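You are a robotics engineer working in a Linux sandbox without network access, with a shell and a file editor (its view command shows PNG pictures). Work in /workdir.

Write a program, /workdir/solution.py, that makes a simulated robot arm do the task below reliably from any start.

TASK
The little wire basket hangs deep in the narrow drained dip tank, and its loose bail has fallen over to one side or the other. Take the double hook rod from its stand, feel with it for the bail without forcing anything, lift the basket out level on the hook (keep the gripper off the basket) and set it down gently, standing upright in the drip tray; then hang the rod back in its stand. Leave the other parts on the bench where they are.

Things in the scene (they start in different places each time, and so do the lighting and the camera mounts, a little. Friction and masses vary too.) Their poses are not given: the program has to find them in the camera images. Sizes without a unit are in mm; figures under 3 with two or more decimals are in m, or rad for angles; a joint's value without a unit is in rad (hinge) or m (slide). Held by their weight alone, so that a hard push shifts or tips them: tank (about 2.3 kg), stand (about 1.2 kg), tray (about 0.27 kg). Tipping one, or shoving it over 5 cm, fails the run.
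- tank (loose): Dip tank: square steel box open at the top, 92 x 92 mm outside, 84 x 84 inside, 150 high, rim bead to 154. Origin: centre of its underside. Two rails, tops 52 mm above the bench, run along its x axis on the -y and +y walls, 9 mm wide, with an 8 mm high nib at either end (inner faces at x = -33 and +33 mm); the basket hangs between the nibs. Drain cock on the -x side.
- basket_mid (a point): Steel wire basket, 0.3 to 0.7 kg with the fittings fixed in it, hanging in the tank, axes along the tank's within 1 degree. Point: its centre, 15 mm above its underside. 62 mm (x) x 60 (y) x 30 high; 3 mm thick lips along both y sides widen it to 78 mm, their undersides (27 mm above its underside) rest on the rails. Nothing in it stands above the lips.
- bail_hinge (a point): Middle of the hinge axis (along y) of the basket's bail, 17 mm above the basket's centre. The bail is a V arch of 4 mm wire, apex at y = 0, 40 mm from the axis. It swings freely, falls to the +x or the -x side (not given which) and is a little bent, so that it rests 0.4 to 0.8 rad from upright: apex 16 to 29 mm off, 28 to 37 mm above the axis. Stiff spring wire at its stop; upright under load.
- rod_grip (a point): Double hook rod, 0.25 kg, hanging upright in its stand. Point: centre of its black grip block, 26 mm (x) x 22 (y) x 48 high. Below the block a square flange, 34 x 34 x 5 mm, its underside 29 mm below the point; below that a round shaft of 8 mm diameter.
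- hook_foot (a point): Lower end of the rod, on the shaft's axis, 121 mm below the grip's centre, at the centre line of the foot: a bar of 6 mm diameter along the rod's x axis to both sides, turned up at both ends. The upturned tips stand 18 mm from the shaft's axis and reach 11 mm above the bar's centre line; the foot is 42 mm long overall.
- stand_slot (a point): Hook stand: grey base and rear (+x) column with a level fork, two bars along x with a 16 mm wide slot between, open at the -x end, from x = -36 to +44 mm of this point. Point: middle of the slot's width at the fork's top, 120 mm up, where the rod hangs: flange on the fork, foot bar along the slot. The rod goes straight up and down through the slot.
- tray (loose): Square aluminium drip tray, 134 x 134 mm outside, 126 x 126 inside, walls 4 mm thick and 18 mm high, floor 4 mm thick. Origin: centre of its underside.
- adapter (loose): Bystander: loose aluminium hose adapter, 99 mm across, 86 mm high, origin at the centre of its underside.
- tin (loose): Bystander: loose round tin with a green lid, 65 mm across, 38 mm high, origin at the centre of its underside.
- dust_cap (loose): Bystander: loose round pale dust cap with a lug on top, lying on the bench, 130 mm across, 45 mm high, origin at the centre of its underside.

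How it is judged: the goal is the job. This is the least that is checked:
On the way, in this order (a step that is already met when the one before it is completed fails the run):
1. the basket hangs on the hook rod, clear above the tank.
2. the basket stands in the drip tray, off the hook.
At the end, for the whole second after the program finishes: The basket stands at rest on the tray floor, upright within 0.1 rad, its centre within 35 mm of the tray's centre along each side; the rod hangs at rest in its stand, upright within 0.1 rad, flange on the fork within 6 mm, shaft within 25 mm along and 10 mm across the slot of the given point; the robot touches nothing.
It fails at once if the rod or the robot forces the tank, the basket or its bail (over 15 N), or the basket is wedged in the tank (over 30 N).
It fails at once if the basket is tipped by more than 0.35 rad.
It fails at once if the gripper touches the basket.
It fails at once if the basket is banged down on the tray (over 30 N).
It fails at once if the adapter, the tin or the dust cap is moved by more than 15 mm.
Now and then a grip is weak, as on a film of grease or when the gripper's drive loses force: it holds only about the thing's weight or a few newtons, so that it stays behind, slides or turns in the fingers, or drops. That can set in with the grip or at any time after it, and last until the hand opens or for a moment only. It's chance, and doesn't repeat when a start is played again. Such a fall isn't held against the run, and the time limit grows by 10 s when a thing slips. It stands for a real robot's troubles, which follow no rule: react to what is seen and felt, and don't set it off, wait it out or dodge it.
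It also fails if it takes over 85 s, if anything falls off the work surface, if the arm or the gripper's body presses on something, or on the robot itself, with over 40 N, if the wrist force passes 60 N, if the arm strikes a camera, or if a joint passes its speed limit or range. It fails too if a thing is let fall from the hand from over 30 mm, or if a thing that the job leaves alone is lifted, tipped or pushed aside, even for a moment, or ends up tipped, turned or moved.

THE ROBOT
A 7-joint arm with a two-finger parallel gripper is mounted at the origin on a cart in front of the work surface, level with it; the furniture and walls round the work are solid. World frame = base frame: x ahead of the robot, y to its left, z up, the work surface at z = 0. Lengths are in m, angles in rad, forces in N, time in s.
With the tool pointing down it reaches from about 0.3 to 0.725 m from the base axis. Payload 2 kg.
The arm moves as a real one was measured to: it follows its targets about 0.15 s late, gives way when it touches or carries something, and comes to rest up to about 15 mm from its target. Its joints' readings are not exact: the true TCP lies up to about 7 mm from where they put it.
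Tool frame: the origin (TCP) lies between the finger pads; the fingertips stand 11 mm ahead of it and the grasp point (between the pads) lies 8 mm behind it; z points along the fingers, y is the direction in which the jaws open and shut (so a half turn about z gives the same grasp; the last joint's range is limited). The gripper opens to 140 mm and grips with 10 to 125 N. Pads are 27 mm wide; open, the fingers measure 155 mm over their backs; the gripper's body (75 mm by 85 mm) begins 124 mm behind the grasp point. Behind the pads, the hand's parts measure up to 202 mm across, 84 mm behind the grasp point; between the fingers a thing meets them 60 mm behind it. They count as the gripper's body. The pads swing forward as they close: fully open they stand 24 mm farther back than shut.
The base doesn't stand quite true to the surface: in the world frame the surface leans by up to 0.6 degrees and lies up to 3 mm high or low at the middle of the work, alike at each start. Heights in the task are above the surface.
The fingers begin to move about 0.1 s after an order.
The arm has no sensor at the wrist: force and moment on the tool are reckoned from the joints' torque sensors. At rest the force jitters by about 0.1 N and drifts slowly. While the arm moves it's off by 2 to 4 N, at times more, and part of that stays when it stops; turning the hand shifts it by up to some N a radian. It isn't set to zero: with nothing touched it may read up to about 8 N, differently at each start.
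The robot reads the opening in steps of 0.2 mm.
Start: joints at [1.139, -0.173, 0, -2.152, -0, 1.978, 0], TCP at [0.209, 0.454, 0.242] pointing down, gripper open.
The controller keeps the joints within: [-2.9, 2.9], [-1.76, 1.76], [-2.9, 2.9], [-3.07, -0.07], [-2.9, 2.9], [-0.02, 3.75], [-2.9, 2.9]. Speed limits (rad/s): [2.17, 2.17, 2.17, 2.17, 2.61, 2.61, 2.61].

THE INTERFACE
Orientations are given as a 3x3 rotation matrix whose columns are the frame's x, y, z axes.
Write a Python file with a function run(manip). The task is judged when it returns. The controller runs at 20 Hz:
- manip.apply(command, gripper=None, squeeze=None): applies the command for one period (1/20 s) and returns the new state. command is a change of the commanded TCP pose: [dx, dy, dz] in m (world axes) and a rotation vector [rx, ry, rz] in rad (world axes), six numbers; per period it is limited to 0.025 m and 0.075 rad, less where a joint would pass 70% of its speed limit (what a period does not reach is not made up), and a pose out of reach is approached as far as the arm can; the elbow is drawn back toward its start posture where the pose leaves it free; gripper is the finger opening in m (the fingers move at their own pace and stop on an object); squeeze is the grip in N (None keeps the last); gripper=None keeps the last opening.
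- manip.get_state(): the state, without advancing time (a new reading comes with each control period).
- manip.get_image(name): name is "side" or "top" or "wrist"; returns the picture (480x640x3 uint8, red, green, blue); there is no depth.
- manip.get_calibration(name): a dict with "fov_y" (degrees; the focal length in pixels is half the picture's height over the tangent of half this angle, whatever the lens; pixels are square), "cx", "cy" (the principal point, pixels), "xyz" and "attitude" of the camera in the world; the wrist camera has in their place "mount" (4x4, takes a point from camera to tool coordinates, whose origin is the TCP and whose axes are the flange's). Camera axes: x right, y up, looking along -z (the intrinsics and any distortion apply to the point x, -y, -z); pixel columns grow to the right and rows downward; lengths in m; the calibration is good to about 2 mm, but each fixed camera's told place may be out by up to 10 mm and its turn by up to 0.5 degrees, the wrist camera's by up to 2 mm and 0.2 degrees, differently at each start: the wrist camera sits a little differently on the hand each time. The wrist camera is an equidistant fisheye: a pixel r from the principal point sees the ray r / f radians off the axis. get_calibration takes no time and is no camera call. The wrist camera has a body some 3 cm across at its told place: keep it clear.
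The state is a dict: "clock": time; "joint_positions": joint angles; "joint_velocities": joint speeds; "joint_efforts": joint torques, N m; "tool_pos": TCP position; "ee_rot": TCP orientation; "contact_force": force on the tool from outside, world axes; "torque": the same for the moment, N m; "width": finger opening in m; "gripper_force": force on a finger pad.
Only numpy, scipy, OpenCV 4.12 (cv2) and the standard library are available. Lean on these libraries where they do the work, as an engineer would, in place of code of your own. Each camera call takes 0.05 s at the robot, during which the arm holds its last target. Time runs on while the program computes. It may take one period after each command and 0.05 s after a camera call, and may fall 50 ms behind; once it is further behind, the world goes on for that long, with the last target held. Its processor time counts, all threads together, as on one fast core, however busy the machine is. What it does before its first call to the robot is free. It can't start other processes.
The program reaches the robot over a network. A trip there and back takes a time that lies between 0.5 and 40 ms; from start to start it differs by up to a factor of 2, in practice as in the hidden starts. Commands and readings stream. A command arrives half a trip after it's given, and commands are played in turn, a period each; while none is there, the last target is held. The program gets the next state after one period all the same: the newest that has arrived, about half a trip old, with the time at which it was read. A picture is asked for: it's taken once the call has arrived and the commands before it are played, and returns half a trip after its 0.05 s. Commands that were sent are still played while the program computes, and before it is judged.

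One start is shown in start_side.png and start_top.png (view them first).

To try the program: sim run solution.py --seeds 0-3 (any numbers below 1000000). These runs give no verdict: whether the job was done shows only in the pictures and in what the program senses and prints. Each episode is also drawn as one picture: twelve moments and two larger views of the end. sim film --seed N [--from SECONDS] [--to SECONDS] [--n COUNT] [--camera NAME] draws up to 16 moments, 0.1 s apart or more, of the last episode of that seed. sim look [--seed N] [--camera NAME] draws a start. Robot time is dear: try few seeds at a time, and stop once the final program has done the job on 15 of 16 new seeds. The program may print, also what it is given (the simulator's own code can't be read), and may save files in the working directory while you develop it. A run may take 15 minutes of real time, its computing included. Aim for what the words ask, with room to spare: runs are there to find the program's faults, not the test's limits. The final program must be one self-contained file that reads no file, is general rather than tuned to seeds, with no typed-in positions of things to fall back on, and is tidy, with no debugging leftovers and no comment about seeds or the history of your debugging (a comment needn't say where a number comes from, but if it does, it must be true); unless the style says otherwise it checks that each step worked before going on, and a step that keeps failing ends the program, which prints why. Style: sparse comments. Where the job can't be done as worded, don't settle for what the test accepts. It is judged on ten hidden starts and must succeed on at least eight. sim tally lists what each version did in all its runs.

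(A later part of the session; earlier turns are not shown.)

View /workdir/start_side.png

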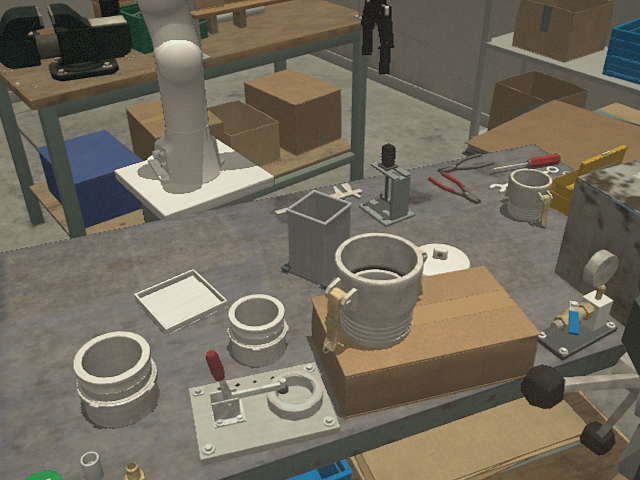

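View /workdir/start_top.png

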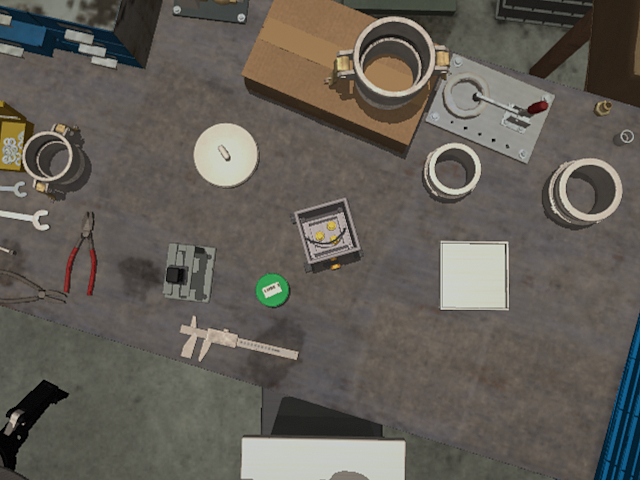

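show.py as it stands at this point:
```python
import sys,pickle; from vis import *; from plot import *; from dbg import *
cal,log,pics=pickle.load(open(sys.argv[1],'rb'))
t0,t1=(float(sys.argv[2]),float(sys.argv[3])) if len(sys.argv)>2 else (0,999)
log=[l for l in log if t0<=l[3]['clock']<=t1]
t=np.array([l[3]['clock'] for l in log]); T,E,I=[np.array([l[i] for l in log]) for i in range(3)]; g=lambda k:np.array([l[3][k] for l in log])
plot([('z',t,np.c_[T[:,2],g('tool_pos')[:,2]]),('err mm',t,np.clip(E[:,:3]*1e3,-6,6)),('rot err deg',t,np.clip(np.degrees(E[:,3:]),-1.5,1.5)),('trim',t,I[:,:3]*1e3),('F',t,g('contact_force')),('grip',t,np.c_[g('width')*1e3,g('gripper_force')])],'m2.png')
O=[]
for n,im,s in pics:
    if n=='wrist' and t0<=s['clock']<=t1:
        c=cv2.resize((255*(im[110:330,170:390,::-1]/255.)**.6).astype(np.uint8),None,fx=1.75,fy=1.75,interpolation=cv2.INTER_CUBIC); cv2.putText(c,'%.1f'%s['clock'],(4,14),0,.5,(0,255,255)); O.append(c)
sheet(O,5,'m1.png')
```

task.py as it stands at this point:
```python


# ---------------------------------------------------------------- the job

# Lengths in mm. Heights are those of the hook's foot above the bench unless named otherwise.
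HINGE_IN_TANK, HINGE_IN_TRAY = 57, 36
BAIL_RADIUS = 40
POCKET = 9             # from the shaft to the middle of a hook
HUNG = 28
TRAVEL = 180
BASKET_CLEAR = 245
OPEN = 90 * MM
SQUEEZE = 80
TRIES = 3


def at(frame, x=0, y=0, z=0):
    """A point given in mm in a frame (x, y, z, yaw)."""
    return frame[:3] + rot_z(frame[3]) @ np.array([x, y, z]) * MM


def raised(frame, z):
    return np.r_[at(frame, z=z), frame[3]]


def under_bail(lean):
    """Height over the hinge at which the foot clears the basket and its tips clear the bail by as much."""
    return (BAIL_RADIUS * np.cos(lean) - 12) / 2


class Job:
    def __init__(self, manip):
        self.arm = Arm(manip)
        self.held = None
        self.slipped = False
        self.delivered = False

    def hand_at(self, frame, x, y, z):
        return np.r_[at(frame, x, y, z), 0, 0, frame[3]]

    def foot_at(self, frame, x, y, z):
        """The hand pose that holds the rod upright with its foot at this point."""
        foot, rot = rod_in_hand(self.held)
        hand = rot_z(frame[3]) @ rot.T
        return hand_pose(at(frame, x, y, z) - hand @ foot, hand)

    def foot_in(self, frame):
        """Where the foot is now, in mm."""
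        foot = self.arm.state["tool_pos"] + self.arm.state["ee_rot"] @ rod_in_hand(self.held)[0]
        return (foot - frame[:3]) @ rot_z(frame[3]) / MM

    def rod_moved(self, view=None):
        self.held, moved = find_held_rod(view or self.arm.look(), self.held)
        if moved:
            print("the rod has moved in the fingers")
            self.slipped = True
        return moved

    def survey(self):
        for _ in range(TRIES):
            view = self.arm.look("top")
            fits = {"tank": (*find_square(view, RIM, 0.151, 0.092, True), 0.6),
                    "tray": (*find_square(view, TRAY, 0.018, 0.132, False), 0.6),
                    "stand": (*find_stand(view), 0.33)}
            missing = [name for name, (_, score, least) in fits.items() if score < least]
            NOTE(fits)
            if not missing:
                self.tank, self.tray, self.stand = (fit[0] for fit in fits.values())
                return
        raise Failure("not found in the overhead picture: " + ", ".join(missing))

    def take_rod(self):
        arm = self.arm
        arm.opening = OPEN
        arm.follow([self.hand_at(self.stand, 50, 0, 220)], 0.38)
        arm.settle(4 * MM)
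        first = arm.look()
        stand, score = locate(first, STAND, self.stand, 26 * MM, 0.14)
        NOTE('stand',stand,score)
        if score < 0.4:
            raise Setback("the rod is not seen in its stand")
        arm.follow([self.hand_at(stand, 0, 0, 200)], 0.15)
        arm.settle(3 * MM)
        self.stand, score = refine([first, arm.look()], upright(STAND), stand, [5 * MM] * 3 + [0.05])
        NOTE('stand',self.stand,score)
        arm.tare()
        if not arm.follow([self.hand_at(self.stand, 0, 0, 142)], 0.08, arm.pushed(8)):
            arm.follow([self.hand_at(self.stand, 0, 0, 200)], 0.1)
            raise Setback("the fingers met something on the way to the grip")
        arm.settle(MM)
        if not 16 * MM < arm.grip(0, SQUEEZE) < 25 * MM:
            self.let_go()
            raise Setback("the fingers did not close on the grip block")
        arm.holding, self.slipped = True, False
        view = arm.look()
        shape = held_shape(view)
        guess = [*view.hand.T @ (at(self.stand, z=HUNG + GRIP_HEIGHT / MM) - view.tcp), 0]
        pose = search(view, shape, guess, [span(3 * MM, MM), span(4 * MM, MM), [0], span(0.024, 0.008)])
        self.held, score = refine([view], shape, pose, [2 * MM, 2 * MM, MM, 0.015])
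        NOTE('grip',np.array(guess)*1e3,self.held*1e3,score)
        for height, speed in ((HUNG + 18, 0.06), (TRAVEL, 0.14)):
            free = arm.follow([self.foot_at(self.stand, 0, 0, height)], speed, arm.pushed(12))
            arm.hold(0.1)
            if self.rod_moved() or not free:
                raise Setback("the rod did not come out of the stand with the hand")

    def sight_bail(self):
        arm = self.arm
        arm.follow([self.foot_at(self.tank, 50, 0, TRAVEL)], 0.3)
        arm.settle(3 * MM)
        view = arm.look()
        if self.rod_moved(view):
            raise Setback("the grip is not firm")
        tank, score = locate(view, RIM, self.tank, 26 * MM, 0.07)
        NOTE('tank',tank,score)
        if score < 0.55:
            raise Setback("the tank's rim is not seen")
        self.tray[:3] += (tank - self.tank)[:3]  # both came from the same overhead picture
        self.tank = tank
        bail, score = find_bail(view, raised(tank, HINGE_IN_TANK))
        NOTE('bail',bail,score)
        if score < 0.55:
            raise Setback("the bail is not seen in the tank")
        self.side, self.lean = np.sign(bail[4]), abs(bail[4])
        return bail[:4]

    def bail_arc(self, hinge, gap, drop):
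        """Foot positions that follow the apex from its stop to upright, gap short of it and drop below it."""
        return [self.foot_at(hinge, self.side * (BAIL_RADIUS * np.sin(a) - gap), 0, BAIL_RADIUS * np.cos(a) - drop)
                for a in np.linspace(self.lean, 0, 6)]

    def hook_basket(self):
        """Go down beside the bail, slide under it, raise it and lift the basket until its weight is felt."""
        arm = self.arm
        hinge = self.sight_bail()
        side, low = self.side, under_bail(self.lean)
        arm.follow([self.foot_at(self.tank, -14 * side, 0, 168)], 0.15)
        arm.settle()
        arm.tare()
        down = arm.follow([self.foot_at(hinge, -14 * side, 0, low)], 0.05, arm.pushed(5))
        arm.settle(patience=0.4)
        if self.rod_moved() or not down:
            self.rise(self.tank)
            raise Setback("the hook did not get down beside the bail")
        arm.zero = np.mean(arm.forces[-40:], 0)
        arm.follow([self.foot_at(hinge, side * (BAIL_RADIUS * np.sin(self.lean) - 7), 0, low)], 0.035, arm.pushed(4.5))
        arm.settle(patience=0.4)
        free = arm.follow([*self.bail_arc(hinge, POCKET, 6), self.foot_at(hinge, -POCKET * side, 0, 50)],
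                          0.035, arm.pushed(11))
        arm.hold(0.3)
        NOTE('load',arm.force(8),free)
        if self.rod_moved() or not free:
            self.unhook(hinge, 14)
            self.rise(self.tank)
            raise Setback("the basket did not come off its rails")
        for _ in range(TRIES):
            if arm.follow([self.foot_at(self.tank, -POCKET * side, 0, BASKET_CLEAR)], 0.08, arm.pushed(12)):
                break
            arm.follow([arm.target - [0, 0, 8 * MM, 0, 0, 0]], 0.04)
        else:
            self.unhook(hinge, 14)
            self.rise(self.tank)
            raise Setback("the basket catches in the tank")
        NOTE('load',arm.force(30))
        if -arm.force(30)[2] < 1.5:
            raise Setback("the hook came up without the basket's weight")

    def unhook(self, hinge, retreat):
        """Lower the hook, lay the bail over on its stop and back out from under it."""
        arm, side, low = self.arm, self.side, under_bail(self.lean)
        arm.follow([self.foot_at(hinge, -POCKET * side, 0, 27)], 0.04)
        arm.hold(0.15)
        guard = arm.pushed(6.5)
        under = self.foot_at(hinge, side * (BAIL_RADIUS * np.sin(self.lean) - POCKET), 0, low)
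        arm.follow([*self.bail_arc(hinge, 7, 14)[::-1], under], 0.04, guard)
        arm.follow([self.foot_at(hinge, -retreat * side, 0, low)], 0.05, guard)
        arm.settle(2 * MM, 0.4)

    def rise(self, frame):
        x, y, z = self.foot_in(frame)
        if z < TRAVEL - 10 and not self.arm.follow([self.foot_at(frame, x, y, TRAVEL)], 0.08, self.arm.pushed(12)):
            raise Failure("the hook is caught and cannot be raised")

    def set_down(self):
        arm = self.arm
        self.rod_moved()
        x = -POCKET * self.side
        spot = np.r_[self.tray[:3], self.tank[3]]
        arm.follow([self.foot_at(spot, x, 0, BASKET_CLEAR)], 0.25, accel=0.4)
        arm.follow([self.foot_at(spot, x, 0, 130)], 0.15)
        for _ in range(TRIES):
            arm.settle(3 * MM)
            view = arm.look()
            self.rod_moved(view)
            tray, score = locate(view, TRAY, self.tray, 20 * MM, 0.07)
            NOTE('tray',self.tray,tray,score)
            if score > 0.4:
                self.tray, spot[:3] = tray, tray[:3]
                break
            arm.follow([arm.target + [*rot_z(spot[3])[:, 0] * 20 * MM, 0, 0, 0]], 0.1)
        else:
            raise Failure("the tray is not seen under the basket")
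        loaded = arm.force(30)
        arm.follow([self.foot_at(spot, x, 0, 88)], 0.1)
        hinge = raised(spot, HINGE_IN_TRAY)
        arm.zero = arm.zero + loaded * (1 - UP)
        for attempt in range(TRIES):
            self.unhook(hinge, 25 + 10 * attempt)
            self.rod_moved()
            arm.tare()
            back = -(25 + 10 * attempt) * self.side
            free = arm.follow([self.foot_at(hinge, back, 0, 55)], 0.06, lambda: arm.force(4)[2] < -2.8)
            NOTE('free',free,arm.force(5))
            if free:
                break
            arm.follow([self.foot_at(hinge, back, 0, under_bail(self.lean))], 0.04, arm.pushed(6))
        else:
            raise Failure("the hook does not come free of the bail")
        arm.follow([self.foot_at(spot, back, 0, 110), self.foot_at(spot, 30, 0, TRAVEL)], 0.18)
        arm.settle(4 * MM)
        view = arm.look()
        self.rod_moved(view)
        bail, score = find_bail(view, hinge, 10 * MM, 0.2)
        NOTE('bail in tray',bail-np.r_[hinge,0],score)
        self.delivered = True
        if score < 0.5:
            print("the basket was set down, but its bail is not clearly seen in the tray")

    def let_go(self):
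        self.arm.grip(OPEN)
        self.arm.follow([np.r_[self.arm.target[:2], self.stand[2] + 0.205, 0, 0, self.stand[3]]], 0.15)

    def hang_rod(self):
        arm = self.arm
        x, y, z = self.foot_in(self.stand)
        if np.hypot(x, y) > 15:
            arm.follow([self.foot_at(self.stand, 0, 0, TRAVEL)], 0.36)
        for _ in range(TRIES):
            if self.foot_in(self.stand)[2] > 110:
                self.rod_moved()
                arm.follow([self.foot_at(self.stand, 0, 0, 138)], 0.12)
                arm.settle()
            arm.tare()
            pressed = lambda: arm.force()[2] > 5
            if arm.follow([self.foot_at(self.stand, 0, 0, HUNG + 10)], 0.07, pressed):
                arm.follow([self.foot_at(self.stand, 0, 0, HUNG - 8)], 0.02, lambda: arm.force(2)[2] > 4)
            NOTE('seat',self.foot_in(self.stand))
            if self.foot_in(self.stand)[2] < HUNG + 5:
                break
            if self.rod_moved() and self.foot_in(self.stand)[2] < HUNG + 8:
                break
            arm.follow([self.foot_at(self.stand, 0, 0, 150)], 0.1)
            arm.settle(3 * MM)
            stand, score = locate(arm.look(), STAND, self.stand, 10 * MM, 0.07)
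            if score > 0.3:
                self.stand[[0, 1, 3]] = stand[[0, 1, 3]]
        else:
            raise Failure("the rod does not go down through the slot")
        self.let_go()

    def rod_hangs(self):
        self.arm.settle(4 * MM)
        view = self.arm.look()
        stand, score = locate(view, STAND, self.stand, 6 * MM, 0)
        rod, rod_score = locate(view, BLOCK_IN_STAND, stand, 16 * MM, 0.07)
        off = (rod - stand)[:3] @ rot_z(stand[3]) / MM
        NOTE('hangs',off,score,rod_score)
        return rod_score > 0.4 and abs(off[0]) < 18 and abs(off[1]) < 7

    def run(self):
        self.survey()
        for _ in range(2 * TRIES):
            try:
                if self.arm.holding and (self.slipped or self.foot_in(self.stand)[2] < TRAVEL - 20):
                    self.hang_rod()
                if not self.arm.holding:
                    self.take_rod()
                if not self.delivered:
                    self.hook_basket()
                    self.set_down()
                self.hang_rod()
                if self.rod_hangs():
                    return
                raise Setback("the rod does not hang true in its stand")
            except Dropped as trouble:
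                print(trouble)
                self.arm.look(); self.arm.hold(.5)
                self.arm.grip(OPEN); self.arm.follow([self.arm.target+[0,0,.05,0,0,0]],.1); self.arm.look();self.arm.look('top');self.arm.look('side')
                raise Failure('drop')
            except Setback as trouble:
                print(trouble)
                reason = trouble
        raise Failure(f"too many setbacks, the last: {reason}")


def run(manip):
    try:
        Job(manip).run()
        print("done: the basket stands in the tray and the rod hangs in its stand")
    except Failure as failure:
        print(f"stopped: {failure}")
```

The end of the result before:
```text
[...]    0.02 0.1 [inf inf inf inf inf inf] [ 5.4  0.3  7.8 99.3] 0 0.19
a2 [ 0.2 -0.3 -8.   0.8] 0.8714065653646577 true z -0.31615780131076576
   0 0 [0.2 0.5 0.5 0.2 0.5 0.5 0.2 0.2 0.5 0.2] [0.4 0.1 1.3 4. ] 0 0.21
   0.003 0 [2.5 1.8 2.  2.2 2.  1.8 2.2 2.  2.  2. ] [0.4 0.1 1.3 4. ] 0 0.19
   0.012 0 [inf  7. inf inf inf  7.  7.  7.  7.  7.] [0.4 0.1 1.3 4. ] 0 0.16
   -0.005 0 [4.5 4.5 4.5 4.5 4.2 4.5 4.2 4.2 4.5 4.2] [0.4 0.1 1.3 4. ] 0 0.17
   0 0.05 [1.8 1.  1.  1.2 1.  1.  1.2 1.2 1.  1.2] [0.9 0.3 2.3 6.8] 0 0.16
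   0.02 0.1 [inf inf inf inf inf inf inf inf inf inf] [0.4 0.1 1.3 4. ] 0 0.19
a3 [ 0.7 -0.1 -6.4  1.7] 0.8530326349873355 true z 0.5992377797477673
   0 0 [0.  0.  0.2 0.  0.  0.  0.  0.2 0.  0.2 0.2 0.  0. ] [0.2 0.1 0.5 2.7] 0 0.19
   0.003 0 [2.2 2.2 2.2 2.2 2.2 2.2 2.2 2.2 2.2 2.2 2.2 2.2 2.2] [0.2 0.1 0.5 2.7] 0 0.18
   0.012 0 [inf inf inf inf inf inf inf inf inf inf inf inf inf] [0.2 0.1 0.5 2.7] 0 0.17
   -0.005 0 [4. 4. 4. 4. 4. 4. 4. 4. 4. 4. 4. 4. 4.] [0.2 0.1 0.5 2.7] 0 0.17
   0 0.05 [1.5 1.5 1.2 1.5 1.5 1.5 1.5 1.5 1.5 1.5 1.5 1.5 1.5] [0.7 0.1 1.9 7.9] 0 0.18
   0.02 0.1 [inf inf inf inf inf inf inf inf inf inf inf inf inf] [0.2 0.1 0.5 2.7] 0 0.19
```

```bash
cd /workdir; python3 - <<'E'
s=open('task.py').read()
a=s.index('    def rod_moved');b=s.index('    def survey')
s=s[:a]+'''    def rod_moved(self, view=None, thorough=False):
        """Look whether the rod has moved in the fingers, and if so take up its new pose."""
        view = view or self.arm.look()
        moved = block_top_shift(view, self.held) > 1.4
        NOTE('shift',block_top_shift(view, self.held))
        if moved or thorough:
            x, y, z = self.foot_in(self.tank)
            pose = find_held_rod(view, self.held, foot_hidden=np.hypot(x, y) < 50 and z < 130)
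            NOTE('held',(pose-self.held)*1e3)
            moved = moved or np.linalg.norm(rod_in_hand(pose)[0] - rod_in_hand(self.held)[0]) > 4 * MM
        if moved:
            print("the rod has moved in the fingers")
            self.held, self.slipped = pose, True
        return moved

'''+s[b:]
s=s.replace("locate(first, STAND,","locate(first, STAND_WITH_ROD,").replace('''        if score < 0.4:
            raise Setback("the rod is not seen in its stand")''','''        if score < 0.3:
            raise Setback("the stand is not seen")''')
s=s.replace('''        self.stand, score = refine([first, arm.look()], upright(STAND), stand, [5 * MM] * 3 + [0.05])
        NOTE('stand',self.stand,score)
''','''        self.stand, rod, score = find_hung_rod([first, arm.look()], stand)
        NOTE('stand',self.stand,rod-self.stand,score)
        if score < 0.3:
            raise Setback("the rod is not seen in its stand")
''').replace("self.hand_at(self.stand, 0, 0, 142)","self.hand_at(rod, 0, 0, 141)").replace("arm.follow([self.hand_at(self.stand, 0, 0, 200)], 0.1)","arm.follow([self.hand_at(rod, 0, 0, 200)], 0.1)")
s=s.replace("at(self.stand, z=HUNG + GRIP","at(rod, z=HUNG + GRIP").replace("pose = search(view, shape, guess, [span(3 * MM, MM), span(4 * MM, MM), [0], span(0.024, 0.008)])","pose = search([view], shape, guess, [span(3 * MM, MM), span(4 * MM, MM), span(6 * MM, 2 * MM), span(0.024, 0.012)])").replace("[2 * MM, 2 * MM, MM, 0.015])","[2 * MM, 2 * MM, 2 * MM, 0.015])\n        self.stand[2] += (self.foot_in(self.stand)[2] - HUNG) * MM")
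s=s.replace('''        for height, speed in ((HUNG + 18, 0.06), (TRAVEL, 0.14)):
            free = arm.follow([self.foot_at(self.stand, 0, 0, height)], speed, arm.pushed(12))''','''        x = self.foot_in(self.stand)[0]
        for height, speed in ((HUNG + 15, 0.06), (TRAVEL, 0.14)):
            free = arm.follow([self.foot_at(self.stand, x, 0, height)], speed, arm.pushed(12))''')
s=s.replace('''        if self.rod_moved(view):
            raise Setback("the grip''','''        if self.rod_moved(view, thorough=True):
            raise Setback("the grip''').replace('''> 110:
                self.rod_moved()''','''> 110:
                self.rod_moved(thorough=True)''')
a=s.index('        view = self.arm.look()\n        stand, score = locate(view, STAND, self.stand, 6');b=s.index('    def run(self)')
s=s[:a]+'''        stand, rod, score = find_hung_rod([self.arm.look()], self.stand)
        off = (rod - stand)[:3] @ rot_z(stand[3]) / MM
        NOTE('hangs',off,score)
        return score > 0.3 and abs(off[0]) < 18 and abs(off[1]) < 7

'''+s[b:]
open('task.py','w').write(s)
E
cat vis.py arm.py task.py wrap.py > dev.py; sim run dev.py --seeds 1-3 | grep -v "'tank': "
```

```text
seed 1: ran (42.47 s, 0.81 s of it while the program computed)
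  peaks (forces smoothed over 0.04 s; joint_speed as a share of its limit): {'wrist_N': 9.45, 'joint_speed': 0.4}
  printed:
    3.8 stand [ 0.4977 -0.268  -0.0018  0.2771] 0.46
    5.1 stand [ 0.4963 -0.2686 -0.0012  0.2694] [0.0021 0.0013 0.0035 0.014 ] 0.48
    7.3 grip [-1.5691 -0.2688 -7.662   0.    ] [ 0.2465  1.4043 -6.5459 -9.8545] 0.87
    8.1 shift 0.0
    9.6 shift 0.5
    11.9 shift 0.25
    11.9 held [ 0.1817 -0.0141  0.2949 -2.5604]
    11.9 tank [ 0.5798 -0.011  -0.0001  0.1065] 0.92
    11.9 bail [ 0.5789 -0.012   0.0569  0.1112  0.8238] 0.87
    16.1 shift 0.0
    20.1 load [-0.8388 -1.6215 -6.0742] True
    20.1 shift 0.0
    22.2 load [ 0.5587 -0.4068 -5.443 ]
    22.3 shift 0.25
    25.7 shift 0.0
    25.7 tray [ 0.523   0.2635 -0.     -0.2776] [ 0.5269  0.2662  0.0003 -0.2839] 0.84
    30.8 shift 0.0
    32.0 free True [-1.4287 -0.8599 -0.0187]
    33.2 shift 0.0
    33.2 bail in tray [-0.0021 -0.0033 -0.      0.0023  0.8485] 0.88
    35.7 shift 0.0
    35.7 held [0.2087 0.0347 0.6361 0.0621]
    39.5 seat [ 0.4041  0.1079 27.4929]
    41.1 hangs [-0.5311  1.3737  2.3027] 0.75
    done: the basket stands in the tray and the rod hangs in its stand
    d/r_19921.pkl
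seed 2: ran (42.69 s, 1.09 s of it while the program computed)
  peaks (forces smoothed over 0.04 s; joint_speed as a share of its limit): {'wrist_N': 9.36, 'joint_speed': 0.37}
  printed:
    4.2 stand [ 0.4808 -0.258  -0.0035 -0.3685] 0.74
    5.7 stand [ 0.4805 -0.2574 -0.0008 -0.3709] [ 0.0006 -0.0003 -0.0005 -0.0009] 0.66
    7.8 grip [-0.9697  0.1353 -7.6107  0.    ] [  0.1942  -0.4452 -10.7781   6.2634] 0.85
    8.6 shift 0.5
    10.1 shift 0.25
    12.2 shift 0.25
    12.2 held [ 0.0326  0.1421 -0.1351 -2.7941]
    12.2 tank [ 0.561  -0.025  -0.0025 -0.337 ] 0.95
    12.2 bail [ 0.5607 -0.0266  0.0545 -0.3329  0.8053] 0.93
    16.5 shift 0.25
    20.8 load [ 0.3389 -0.4961 -6.436 ] True
    20.8 shift 0.75
    22.9 load [ 0.203  -0.8904 -5.4892]
    23.0 shift 0.25
    26.4 shift 0.25
    26.4 tray [ 0.5052  0.2769 -0.0025 -0.281 ] [ 0.5104  0.2775 -0.0013 -0.2866] 0.86
    31.2 shift 0.75
    32.3 free True [-0.0276  0.8266 -0.1716]
    33.5 shift 0.25
    33.5 bail in tray [-0.0005 -0.003  -0.      0.0034  0.8469] 0.88
    36.0 shift 0.25
    36.0 held [ 0.0793  0.081  -0.0726 -0.7483]
    39.7 seat [ 0.9356 -0.2511 27.3119]
    41.3 hangs [-0.2666  1.2861  0.8788] 0.79
    done: the basket stands in the tray and the rod hangs in its stand
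    d/r_27384.pkl
seed 3: ran (41.93 s, 1.06 s of it while the program computed)
  peaks (forces smoothed over 0.04 s; joint_speed as a share of its limit): {'wrist_N': 10.39, 'joint_speed': 0.44}
  printed:
    4.4 stand [ 0.5111 -0.297  -0.0018 -0.2767] 0.66
    5.8 stand [ 0.5102 -0.2965  0.0017 -0.2746] [ 0.0012  0.0015  0.001  -0.0112] 0.83
    8.0 grip [-0.9933 -0.0498 -7.5047  0.    ] [ 0.5064  0.7726 -6.7518  2.2987] 0.88
    8.8 shift 0.0
    10.3 shift 0.0
    12.1 shift 0.0
    12.1 held [ 0.1991  0.1882  0.5457 -1.2087]
    12.1 tank [ 0.5471 -0.0322  0.0021  0.0588] 0.9
    12.1 bail [ 0.5466 -0.0328  0.0591  0.0606  0.5662] 0.97
    16.2 shift 0.0
    19.8 load [ 0.2707 -0.3956 -6.0484] True
    19.9 shift 0.0
    22.0 load [ 0.2882  0.4088 -5.7363]
    22.0 shift 0.0
    25.4 shift 0.0
    25.4 tray [0.4666 0.2529 0.0021 0.0109] [0.4727 0.2562 0.0012 0.0067] 0.74
    30.1 shift 0.0
    31.2 free True [-0.181  -0.7375 -1.0712]
    32.4 shift 0.25
    32.4 bail in tray [-0.0003 -0.0033 -0.      0.0048  0.5483] 0.95
    35.0 shift 0.0
    35.0 held [ 0.2876  0.1643  0.7795 -1.8096]
    38.9 seat [ 0.24    0.2299 27.4148]
    40.6 hangs [-1.7967  2.3705 -0.7167] 0.78
    done: the basket stands in the tray and the rod hangs in its stand
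    d/r_25287.pkl
seed 1 drawn, picture: /workdir/pics/film_10_1.png
seed 2 drawn, picture: /workdir/pics/film_10_2.png
seed 3 drawn, picture: /workdir/pics/film_10_3.png
3 run
```

View /workdir/pics/film_10_1.png

```bash
cd /workdir; python3 show.py d/r_19921.pkl 10 42
```

View /workdir/m2.png

View /workdir/m1.png

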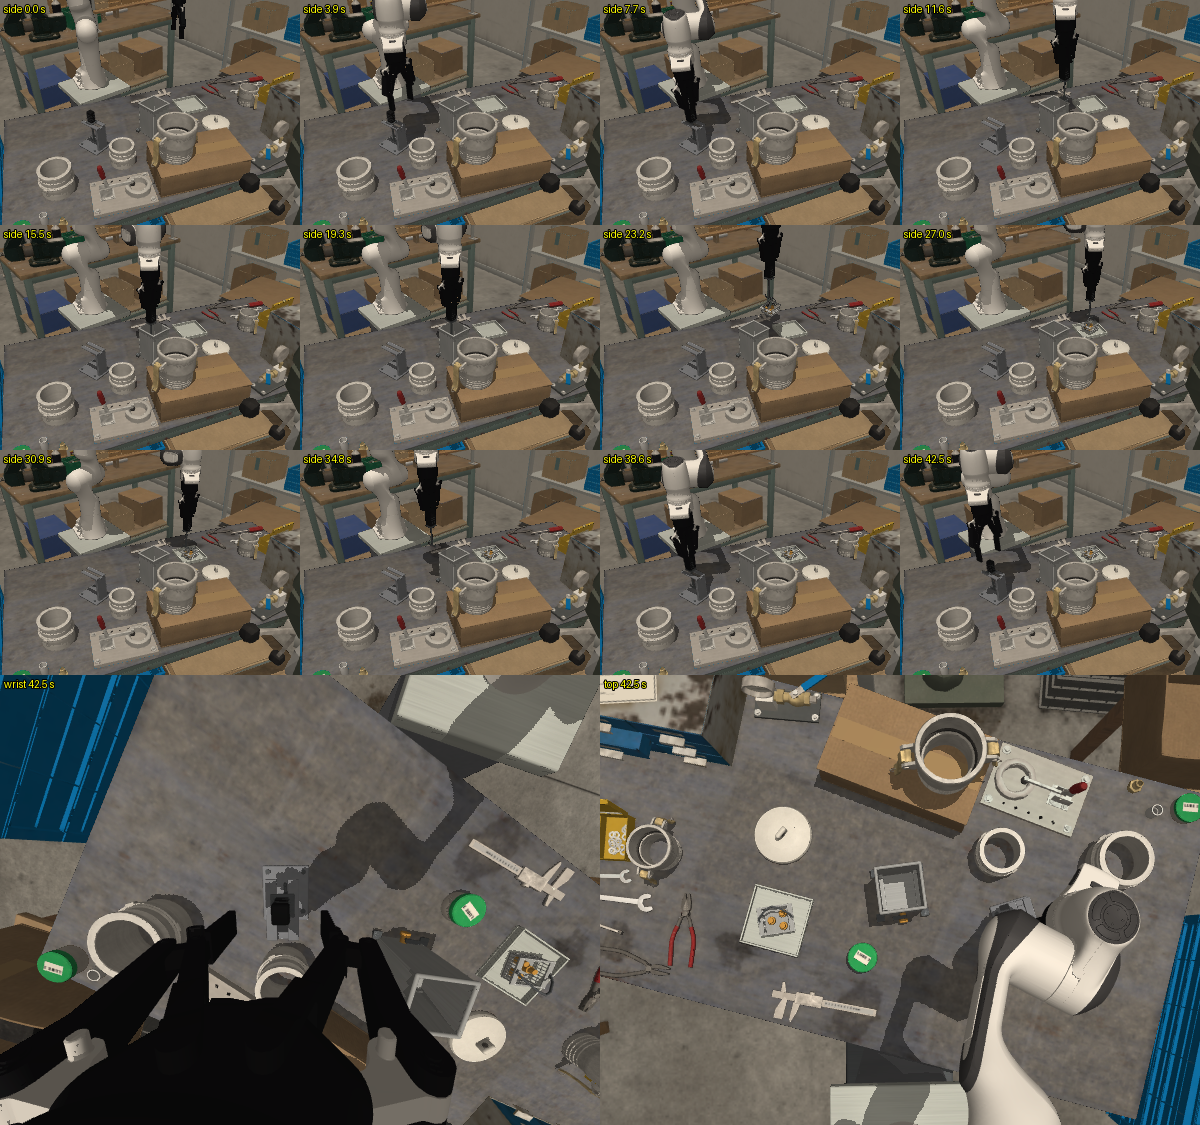

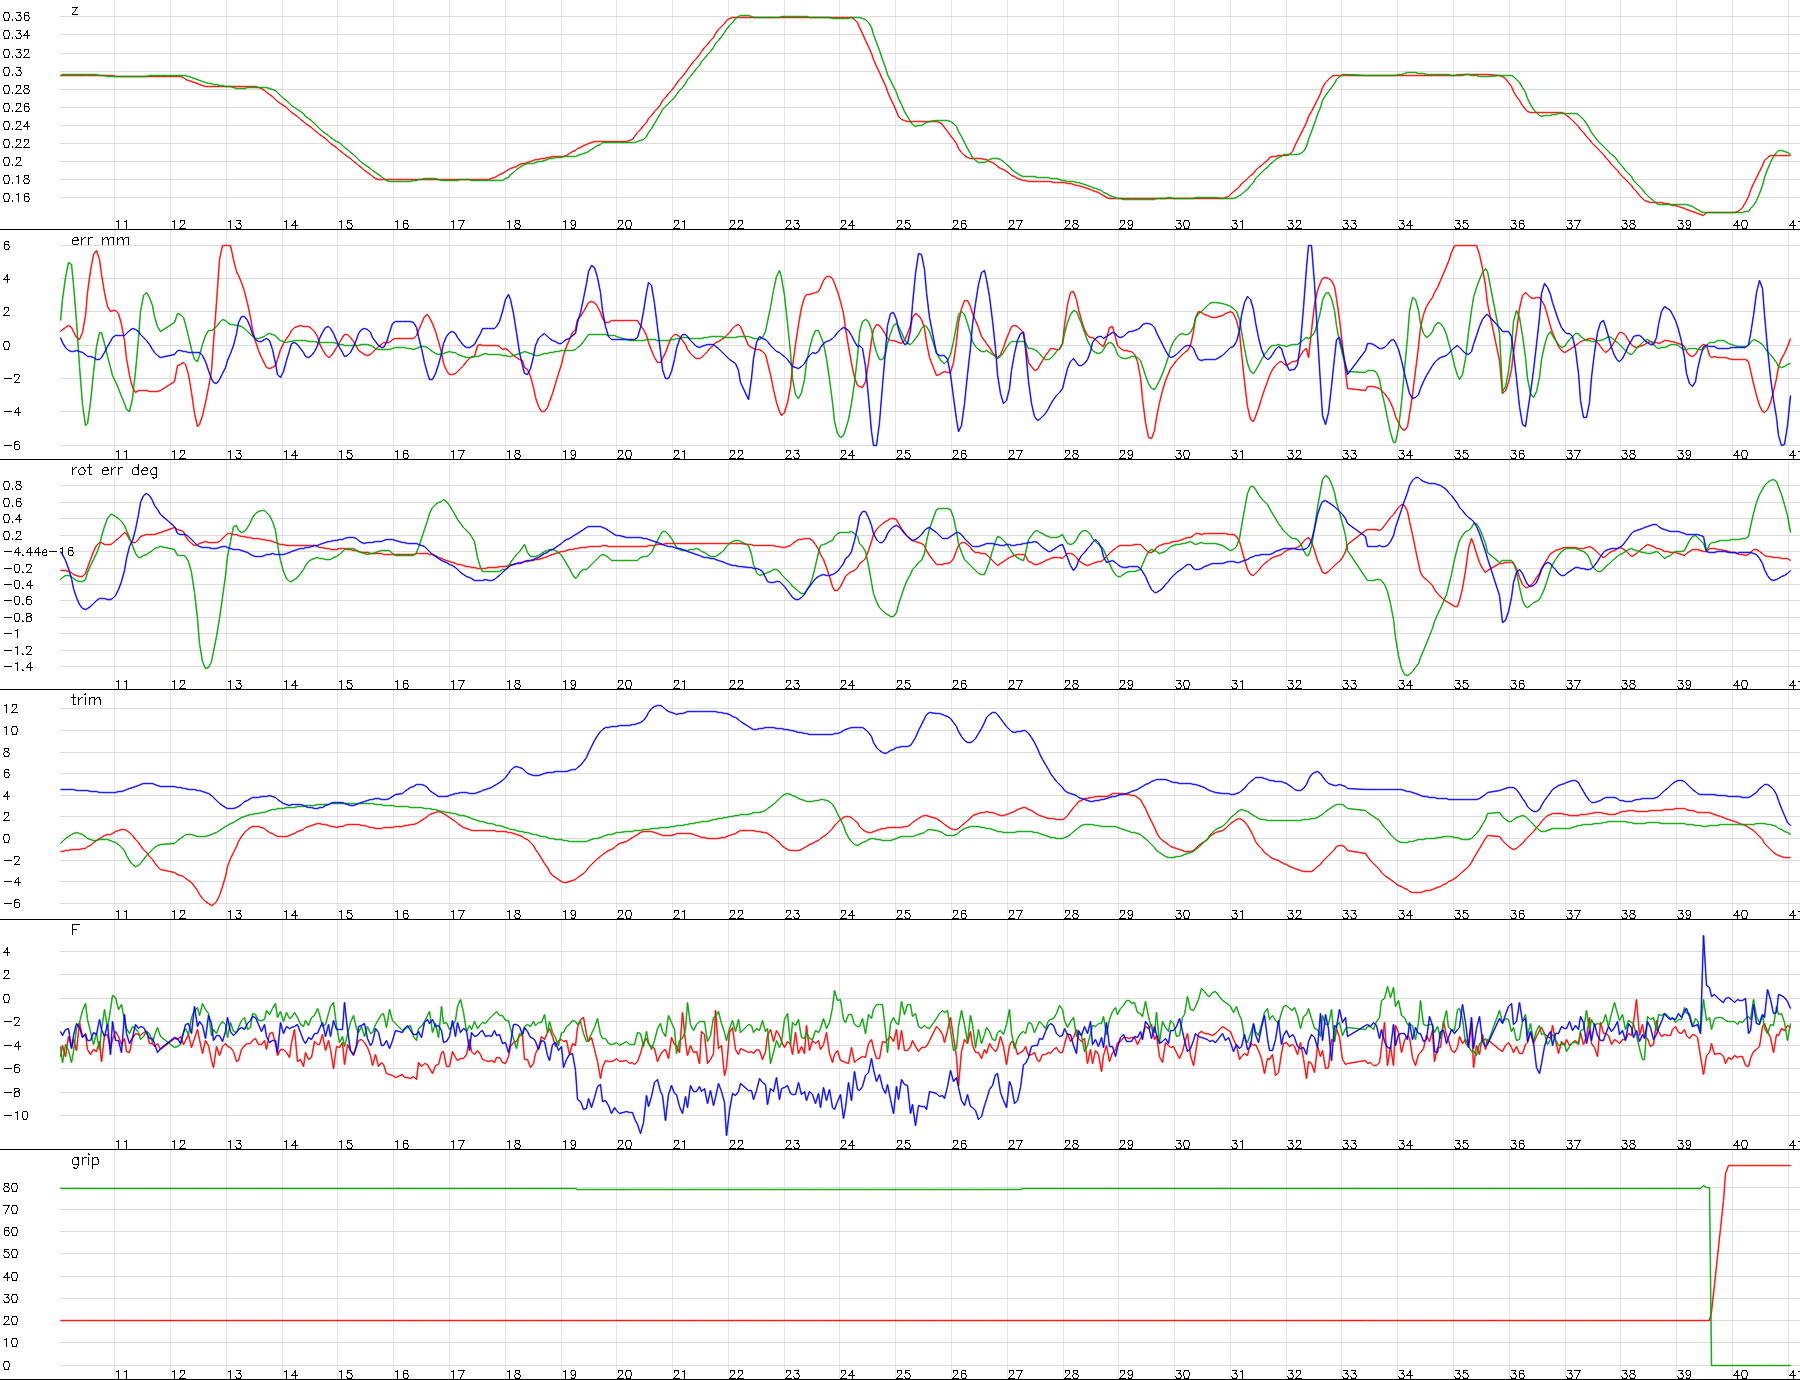

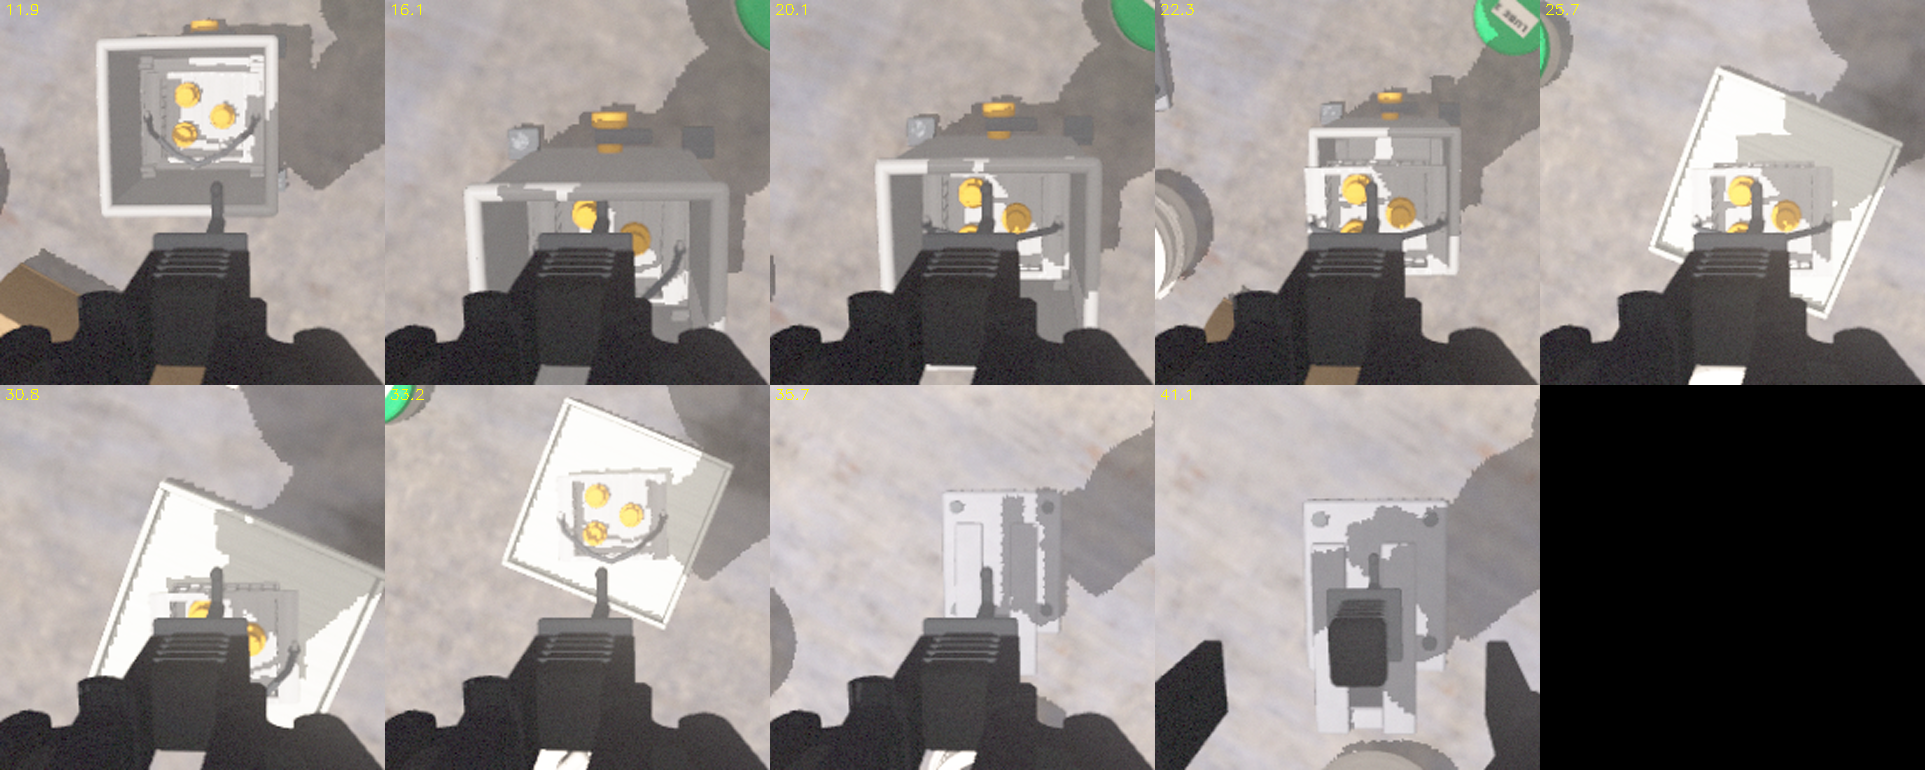

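```bash
cd /workdir; sim run dev.py --seeds 4-11 > o.txt; grep -vE "'tank': |shift 0| held \[|drawn|printed" o.txt | cut -c1-150
```

```text
seed 4: ran (42.68 s, 1.21 s of it while the program computed)
  peaks (forces smoothed over 0.04 s; joint_speed as a share of its limit): {'wrist_N': 11.34, 'joint_speed': 0.39}
    4.4 stand [ 0.5206 -0.2666  0.0001 -0.2532] 0.63
    5.8 stand [ 0.5201 -0.2661  0.0005 -0.256 ] [0.0033 0.0001 0.0017 0.0051] 0.8
    7.9 grip [-0.9504  0.1265 -7.7727  0.    ] [ 1.0828  0.7267 -5.5071  5.4014] 0.84
    12.5 tank [ 0.6072 -0.004  -0.0025 -0.345 ] 0.91
    12.5 bail [ 0.6071 -0.0045  0.0545 -0.3407  0.7418] 0.94
    20.7 load [ 1.4648  1.4766 -6.5414] True
    22.9 load [ 0.3797  0.628  -6.8583]
    26.2 tray [ 0.5064  0.2503 -0.0025 -0.0236] [ 0.5084  0.2523 -0.0016 -0.025 ] 0.8
    32.1 free True [-1.1993 -2.1343  1.5872]
    33.3 bail in tray [-0.0019 -0.0016 -0.      0.0119  0.7477] 0.95
    39.7 seat [ 0.9982  0.3639 27.3703]
    41.3 hangs [-0.7232  1.8815 -0.1053] 0.71
    done: the basket stands in the tray and the rod hangs in its stand
    d/r_95898.pkl
seed 5: ran (87.86 s, 1.9 s of it while the program computed)
  peaks (forces smoothed over 0.04 s; joint_speed as a share of its limit): {'wrist_N': 12.25, 'joint_speed': 0.31}
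    3.2 stand [ 0.4662  0.2563  0.0013 -0.3859] 0.6
    4.2 stand [ 0.4677  0.255  -0.0043 -0.3774] [-0.0022  0.0015  0.0012  0.0074] 0.67
    6.5 grip [-0.8808  0.4549 -7.6757  0.    ] [-1.096  -0.1204 -7.5073  8.0442] 0.84
    the rod has moved in the fingers
    the grip is not firm
    the rod has moved in the fingers
    16.7 seat [ 0.6715  1.2029 25.2955]
    19.1 stand [ 0.4692  0.2554 -0.003  -0.401 ] 0.64
    20.2 stand [ 0.4683  0.2546 -0.0052 -0.3757] [ 0.0004  0.0016  0.0002 -0.0062] 0.62
    22.5 grip [-0.632   0.7867 -7.6611  0.    ] [-1.9617 -0.7938 -9.4762  3.7191] 0.74
    the rod has moved in the fingers
    the grip is not firm
    the rod has moved in the fingers
    32.6 seat [ 0.3033  0.9828 28.4871]
    35.0 stand [ 0.4695  0.2543 -0.0047 -0.3841] 0.74
    36.2 stand [ 0.4685  0.2548 -0.0056 -0.3781] [ 0.001  -0.0002  0.0006  0.0099] 0.61
    38.2 grip [-0.8884  0.6167 -7.6423  0.    ] [ -2.8466  -1.1654 -11.7488  14.2018] 0.86
    40.6 shift 2.0
    the rod has moved in the fingers
    the rod did not come out of the stand with the hand
    44.6 seat [ 0.5056  0.586  26.1622]
    46.9 stand [ 0.4699  0.2543 -0.0036 -0.386 ] 0.73
    48.1 stand [ 0.4686  0.2547 -0.0058 -0.3782] [ 0.0013 -0.0003  0.0009 -0.0079] 0.63
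    50.2 grip [-0.8006  0.6266 -7.7583  0.    ] [-2.0846 -0.829  -9.9613  8.2845] 0.85
    the rod has moved in the fingers
    the grip is not firm
    the rod has moved in the fingers
    60.1 seat [-0.1649  0.4663 27.3704]
    62.6 stand [ 0.4697  0.2545 -0.0038 -0.3845] 0.73
    63.7 stand [ 0.4689  0.2541 -0.0071 -0.3779] [0.0009 0.0006 0.0015 0.0113] 0.62
    65.8 grip [-1.2025  0.858  -6.8302  0.    ] [ -2.7986  -1.3519 -11.3997  15.769 ] 0.82
    the rod has moved in the fingers
    the grip is not firm
    the rod has moved in the fingers
    76.0 seat [ 0.431   1.0848 25.5102]
    78.4 stand [ 0.4701  0.2539 -0.0041 -0.3787] 0.73
    79.6 stand [ 0.4686  0.2537 -0.0083 -0.3738] [0.0014 0.0001 0.002  0.0011] 0.62
    81.8 grip [-0.6651  1.2031 -5.433   0.    ] [-1.5147  3.3758 -7.3557  3.3208] 0.75
    the rod has moved in the fingers
    the grip is not firm
    stopped: too many setbacks, the last: the grip is not firm
    d/r_92213.pkl
seed 6: ran (42.23 s, 1.28 s of it while the program computed)
  peaks (forces smoothed over 0.04 s; joint_speed as a share of its limit): {'wrist_N': 9.7, 'joint_speed': 0.28}
    3.1 stand [ 0.5352  0.272  -0.0021 -0.1526] 0.6
    4.7 stand [ 0.5352  0.2712 -0.0033 -0.1369] [-0.0057  0.003   0.0031  0.0003] 0.76
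    7.1 grip [-0.9263  0.5374 -7.4213  0.    ] [-1.0615 -0.5899 -7.4857  8.3206] 0.88
    11.3 tank [ 0.5795 -0.0199 -0.0011 -0.1062] 0.94
    11.3 bail [ 0.5831 -0.0211  0.0559 -0.1104 -0.8094] 0.98
    19.9 load [ 0.5266 -0.8961 -5.0307] True
    22.1 load [-0.195   0.1506 -6.2264]
    25.5 shift 5.0
    the rod has moved in the fingers
    25.5 tray [ 0.5113 -0.2983 -0.0011  0.2827] [ 0.5077 -0.2982  0.0035  0.2728] 0.77
    31.8 free True [-0.5074  0.0316 -1.164 ]
    32.9 bail in tray [-0.0021 -0.0012 -0.     -0.0015 -0.7883] 0.96
    39.3 seat [ 0.9193  0.441  26.3506]
    40.9 hangs [0.6087 1.3573 0.7269] 0.72
    done: the basket stands in the tray and the rod hangs in its stand
    d/r_15171.pkl
seed 7: ran (88.68 s, 1.82 s of it while the program computed)
  peaks (forces smoothed over 0.04 s; joint_speed as a share of its limit): {'wrist_N': 8.71, 'joint_speed': 0.42}
    4.1 stand [ 0.5177 -0.2699 -0.0002  0.2626] 0.56
    5.6 stand [ 0.5159 -0.2709 -0.0001  0.2624] [ 0.0018  0.0019  0.001  -0.0147] 0.76
    7.7 grip [-1.11   -0.4788 -7.5853  0.    ] [ -0.3406   0.5754 -10.5791   2.0708] 0.87
    12.0 tank [ 0.5862  0.0333 -0.0004 -0.2196] 0.9
    12.0 bail [ 0.5888  0.032   0.0566 -0.2212 -0.6116] 0.97
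    20.2 load [ 0.0215  0.4948 -4.5403] True
    20.2 shift 1.75
    the rod has moved in the fingers
    the basket did not come off its rails
    31.3 seat [ 1.2566 -0.7834 24.8323]
    33.5 stand [ 0.5163 -0.2727  0.0002  0.2617] 0.71
    35.1 stand [ 0.5172 -0.272   0.0004  0.2556] [-0.0011  0.0003  0.0027  0.0062] 0.79
    37.4 grip [-0.8362 -0.5543 -7.684   0.    ] [ 1.1177  0.0834 -4.9473 -8.6436] 0.85
    42.1 shift 4.0
    the rod has moved in the fingers
    the grip is not firm
    47.9 seat [ 0.8963 -0.9853 27.1821]
    50.3 stand [ 0.5175 -0.2728  0.0002  0.2592] 0.73
    51.8 stand [ 0.5174 -0.272  -0.0001  0.2587] [ 0.0001 -0.0007  0.0019 -0.0013] 0.78
    54.1 grip [-0.8039 -0.7287 -7.6488  0.    ] [-0.4835 -0.0484 -8.7556 -1.1668] 0.88
    58.7 tank [ 0.5864  0.0345  0.0005 -0.2199] 0.9
    58.7 bail [ 0.5869  0.031   0.0575 -0.225  -0.6298] 0.95
    67.0 load [-0.6814  0.7414 -5.049 ] True
    69.1 load [-0.2628  0.0129 -4.9259]
    72.5 tray [ 0.484   0.2845  0.0005 -0.1731] [ 0.4885  0.2869 -0.0008 -0.1829] 0.71
    78.1 free True [ 0.4998 -1.1754 -0.2861]
    79.2 bail in tray [-0.0027 -0.0019 -0.      0.002  -0.6154] 0.96
    85.7 seat [ 1.0118  0.0949 27.5596]
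    87.3 hangs [ 2.2682 -0.8897  0.8358] 0.79
    done: the basket stands in the tray and the rod hangs in its stand
    d/r_87913.pkl
seed 8: ran (40.98 s, 1.04 s of it while the program computed)
  peaks (forces smoothed over 0.04 s; joint_speed as a share of its limit): {'wrist_N': 9.38, 'joint_speed': 0.35}
    3.0 stand [ 0.526   0.2548 -0.0052 -0.1211] 0.71
    4.5 stand [ 0.5269  0.2541 -0.0036 -0.1113] [-0.0014  0.0012  0.0028  0.0111] 0.69
    6.7 grip [-0.7612  0.7776 -7.4873  0.    ] [-1.4522  0.5486 -8.9208 14.0291] 0.87
    10.6 tank [0.5653 0.0457 0.0004 0.2229] 0.9
    10.6 bail [ 0.567   0.0453  0.0574  0.2212 -0.7188] 0.97
    19.0 load [-1.2464  0.2481 -5.2169] True
    21.2 load [-0.8833 -0.429  -4.8826]
    24.8 tray [ 0.4689 -0.2708  0.0004 -0.1954] [ 0.4675 -0.2732  0.0023 -0.2014] 0.86
    30.7 free True [ 1.2992  0.5493 -0.1702]
    31.8 bail in tray [-0.0027 -0.0016 -0.     -0.0021 -0.7143] 0.97
    38.0 seat [ 0.362  -0.2896 27.4262]
    39.6 hangs [1.2371 1.8625 2.1113] 0.71
    done: the basket stands in the tray and the rod hangs in its stand
    d/r_37429.pkl
seed 9: ran (42.86 s, 1.18 s of it while the program computed)
  peaks (forces smoothed over 0.04 s; joint_speed as a share of its limit): {'wrist_N': 10.96, 'joint_speed': 0.34}
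    2.9 stand [ 0.5091  0.2827 -0.0031  0.3425] 0.62
    4.4 stand [ 0.5093  0.2831 -0.0039  0.339 ] [-0.0011  0.0018  0.0033  0.0106] 0.66
    6.7 grip [-1.0366  0.2638 -7.3652  0.    ] [-0.9293 -0.9405 -7.9739 -1.4483] 0.87
    11.7 tank [ 0.6075 -0.0413  0.001  -0.1126] 0.89
    11.7 bail [ 0.61   -0.0432  0.058  -0.1112 -0.8884] 0.96
    20.1 load [-0.4638 -0.4423 -7.6399] True
    22.3 load [-0.5103  0.2444 -7.6695]
    25.6 tray [ 0.5132 -0.2831  0.001   0.0733] [ 0.5132 -0.2838  0.0032  0.0693] 0.85
    31.9 free True [-0.3068 -0.9405 -1.0623]
    33.0 bail in tray [-0.0025 -0.0009 -0.     -0.0035 -0.8608] 0.94
    39.9 seat [ 1.0907  0.1404 27.2255]
    41.5 hangs [2.1696 0.7705 3.0613] 0.68
    done: the basket stands in the tray and the rod hangs in its stand
    d/r_66627.pkl
seed 10: ran (40.91 s, 0.81 s of it while the program computed)
  peaks (forces smoothed over 0.04 s; joint_speed as a share of its limit): {'wrist_N': 8.97, 'joint_speed': 0.4}
    3.6 stand [ 0.4928 -0.2374 -0.0019  0.275 ] 0.64
    4.9 stand [ 0.4929 -0.2378 -0.0021  0.2779] [-0.0001  0.0013  0.0035 -0.0185] 0.73
    7.0 grip [-1.0223 -0.2015 -7.9598  0.    ] [-0.4632  0.5255 -8.7991 -0.5371] 0.84
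    11.7 tank [ 0.6087 -0.0361 -0.0009 -0.2865] 0.96
    11.7 bail [ 0.6094 -0.0364  0.0561 -0.2843  0.5418] 0.9
    19.4 load [-0.2826 -0.5948 -3.7844] True
    21.5 load [-0.1455 -0.538  -4.1547]
    25.0 tray [ 0.4987  0.2323 -0.0009 -0.1326] [ 0.5024  0.2334 -0.0003 -0.136 ] 0.81
    30.5 free True [0.4464 0.7214 1.3046]
    31.7 bail in tray [-0.0007 -0.0032 -0.      0.0027  0.6167] 0.92
    37.9 seat [ 1.1664 -0.7897 27.6017]
    39.5 hangs [ 1.1174 -0.3956  3.0663] 0.79
    done: the basket stands in the tray and the rod hangs in its stand
    d/r_31408.pkl
seed 11: ran (39.8 s, 0.78 s of it while the program computed)
  peaks (forces smoothed over 0.04 s; joint_speed as a share of its limit): {'wrist_N': 8.55, 'joint_speed': 0.31}
    2.8 stand [ 0.4784  0.2927 -0.001  -0.3041] 0.62
    3.7 stand [ 0.4774  0.293  -0.0023 -0.3055] [-0.0023  0.0013  0.0041  0.0206] 0.8
    5.7 grip [-0.1525  0.5377 -7.647   0.    ] [ 0.9071 -0.6876 -2.0603 10.6491] 0.9
    9.9 tank [ 0.553  -0.002  -0.0024 -0.3815] 0.91
    9.9 bail [ 0.5539 -0.0042  0.0546 -0.3826 -0.6325] 0.97
    18.1 load [ 0.5236 -0.0474 -4.1974] True
    20.3 load [ 0.1459 -0.4175 -4.3875]
    23.6 tray [ 0.5304 -0.2591 -0.0023  0.0147] [ 0.5289 -0.2631  0.0024 -0.0006] 0.81
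    29.4 free True [-0.5245 -0.0698  1.1857]
    30.5 bail in tray [ 0.0018 -0.0025 -0.     -0.0051 -0.6714] 0.93
    36.9 seat [ 1.006   0.831  27.2453]
    38.5 hangs [-1.4197  1.2387  1.1166] 0.82
    done: the basket stands in the tray and the rod hangs in its stand
    d/r_75166.pkl
8 run
```

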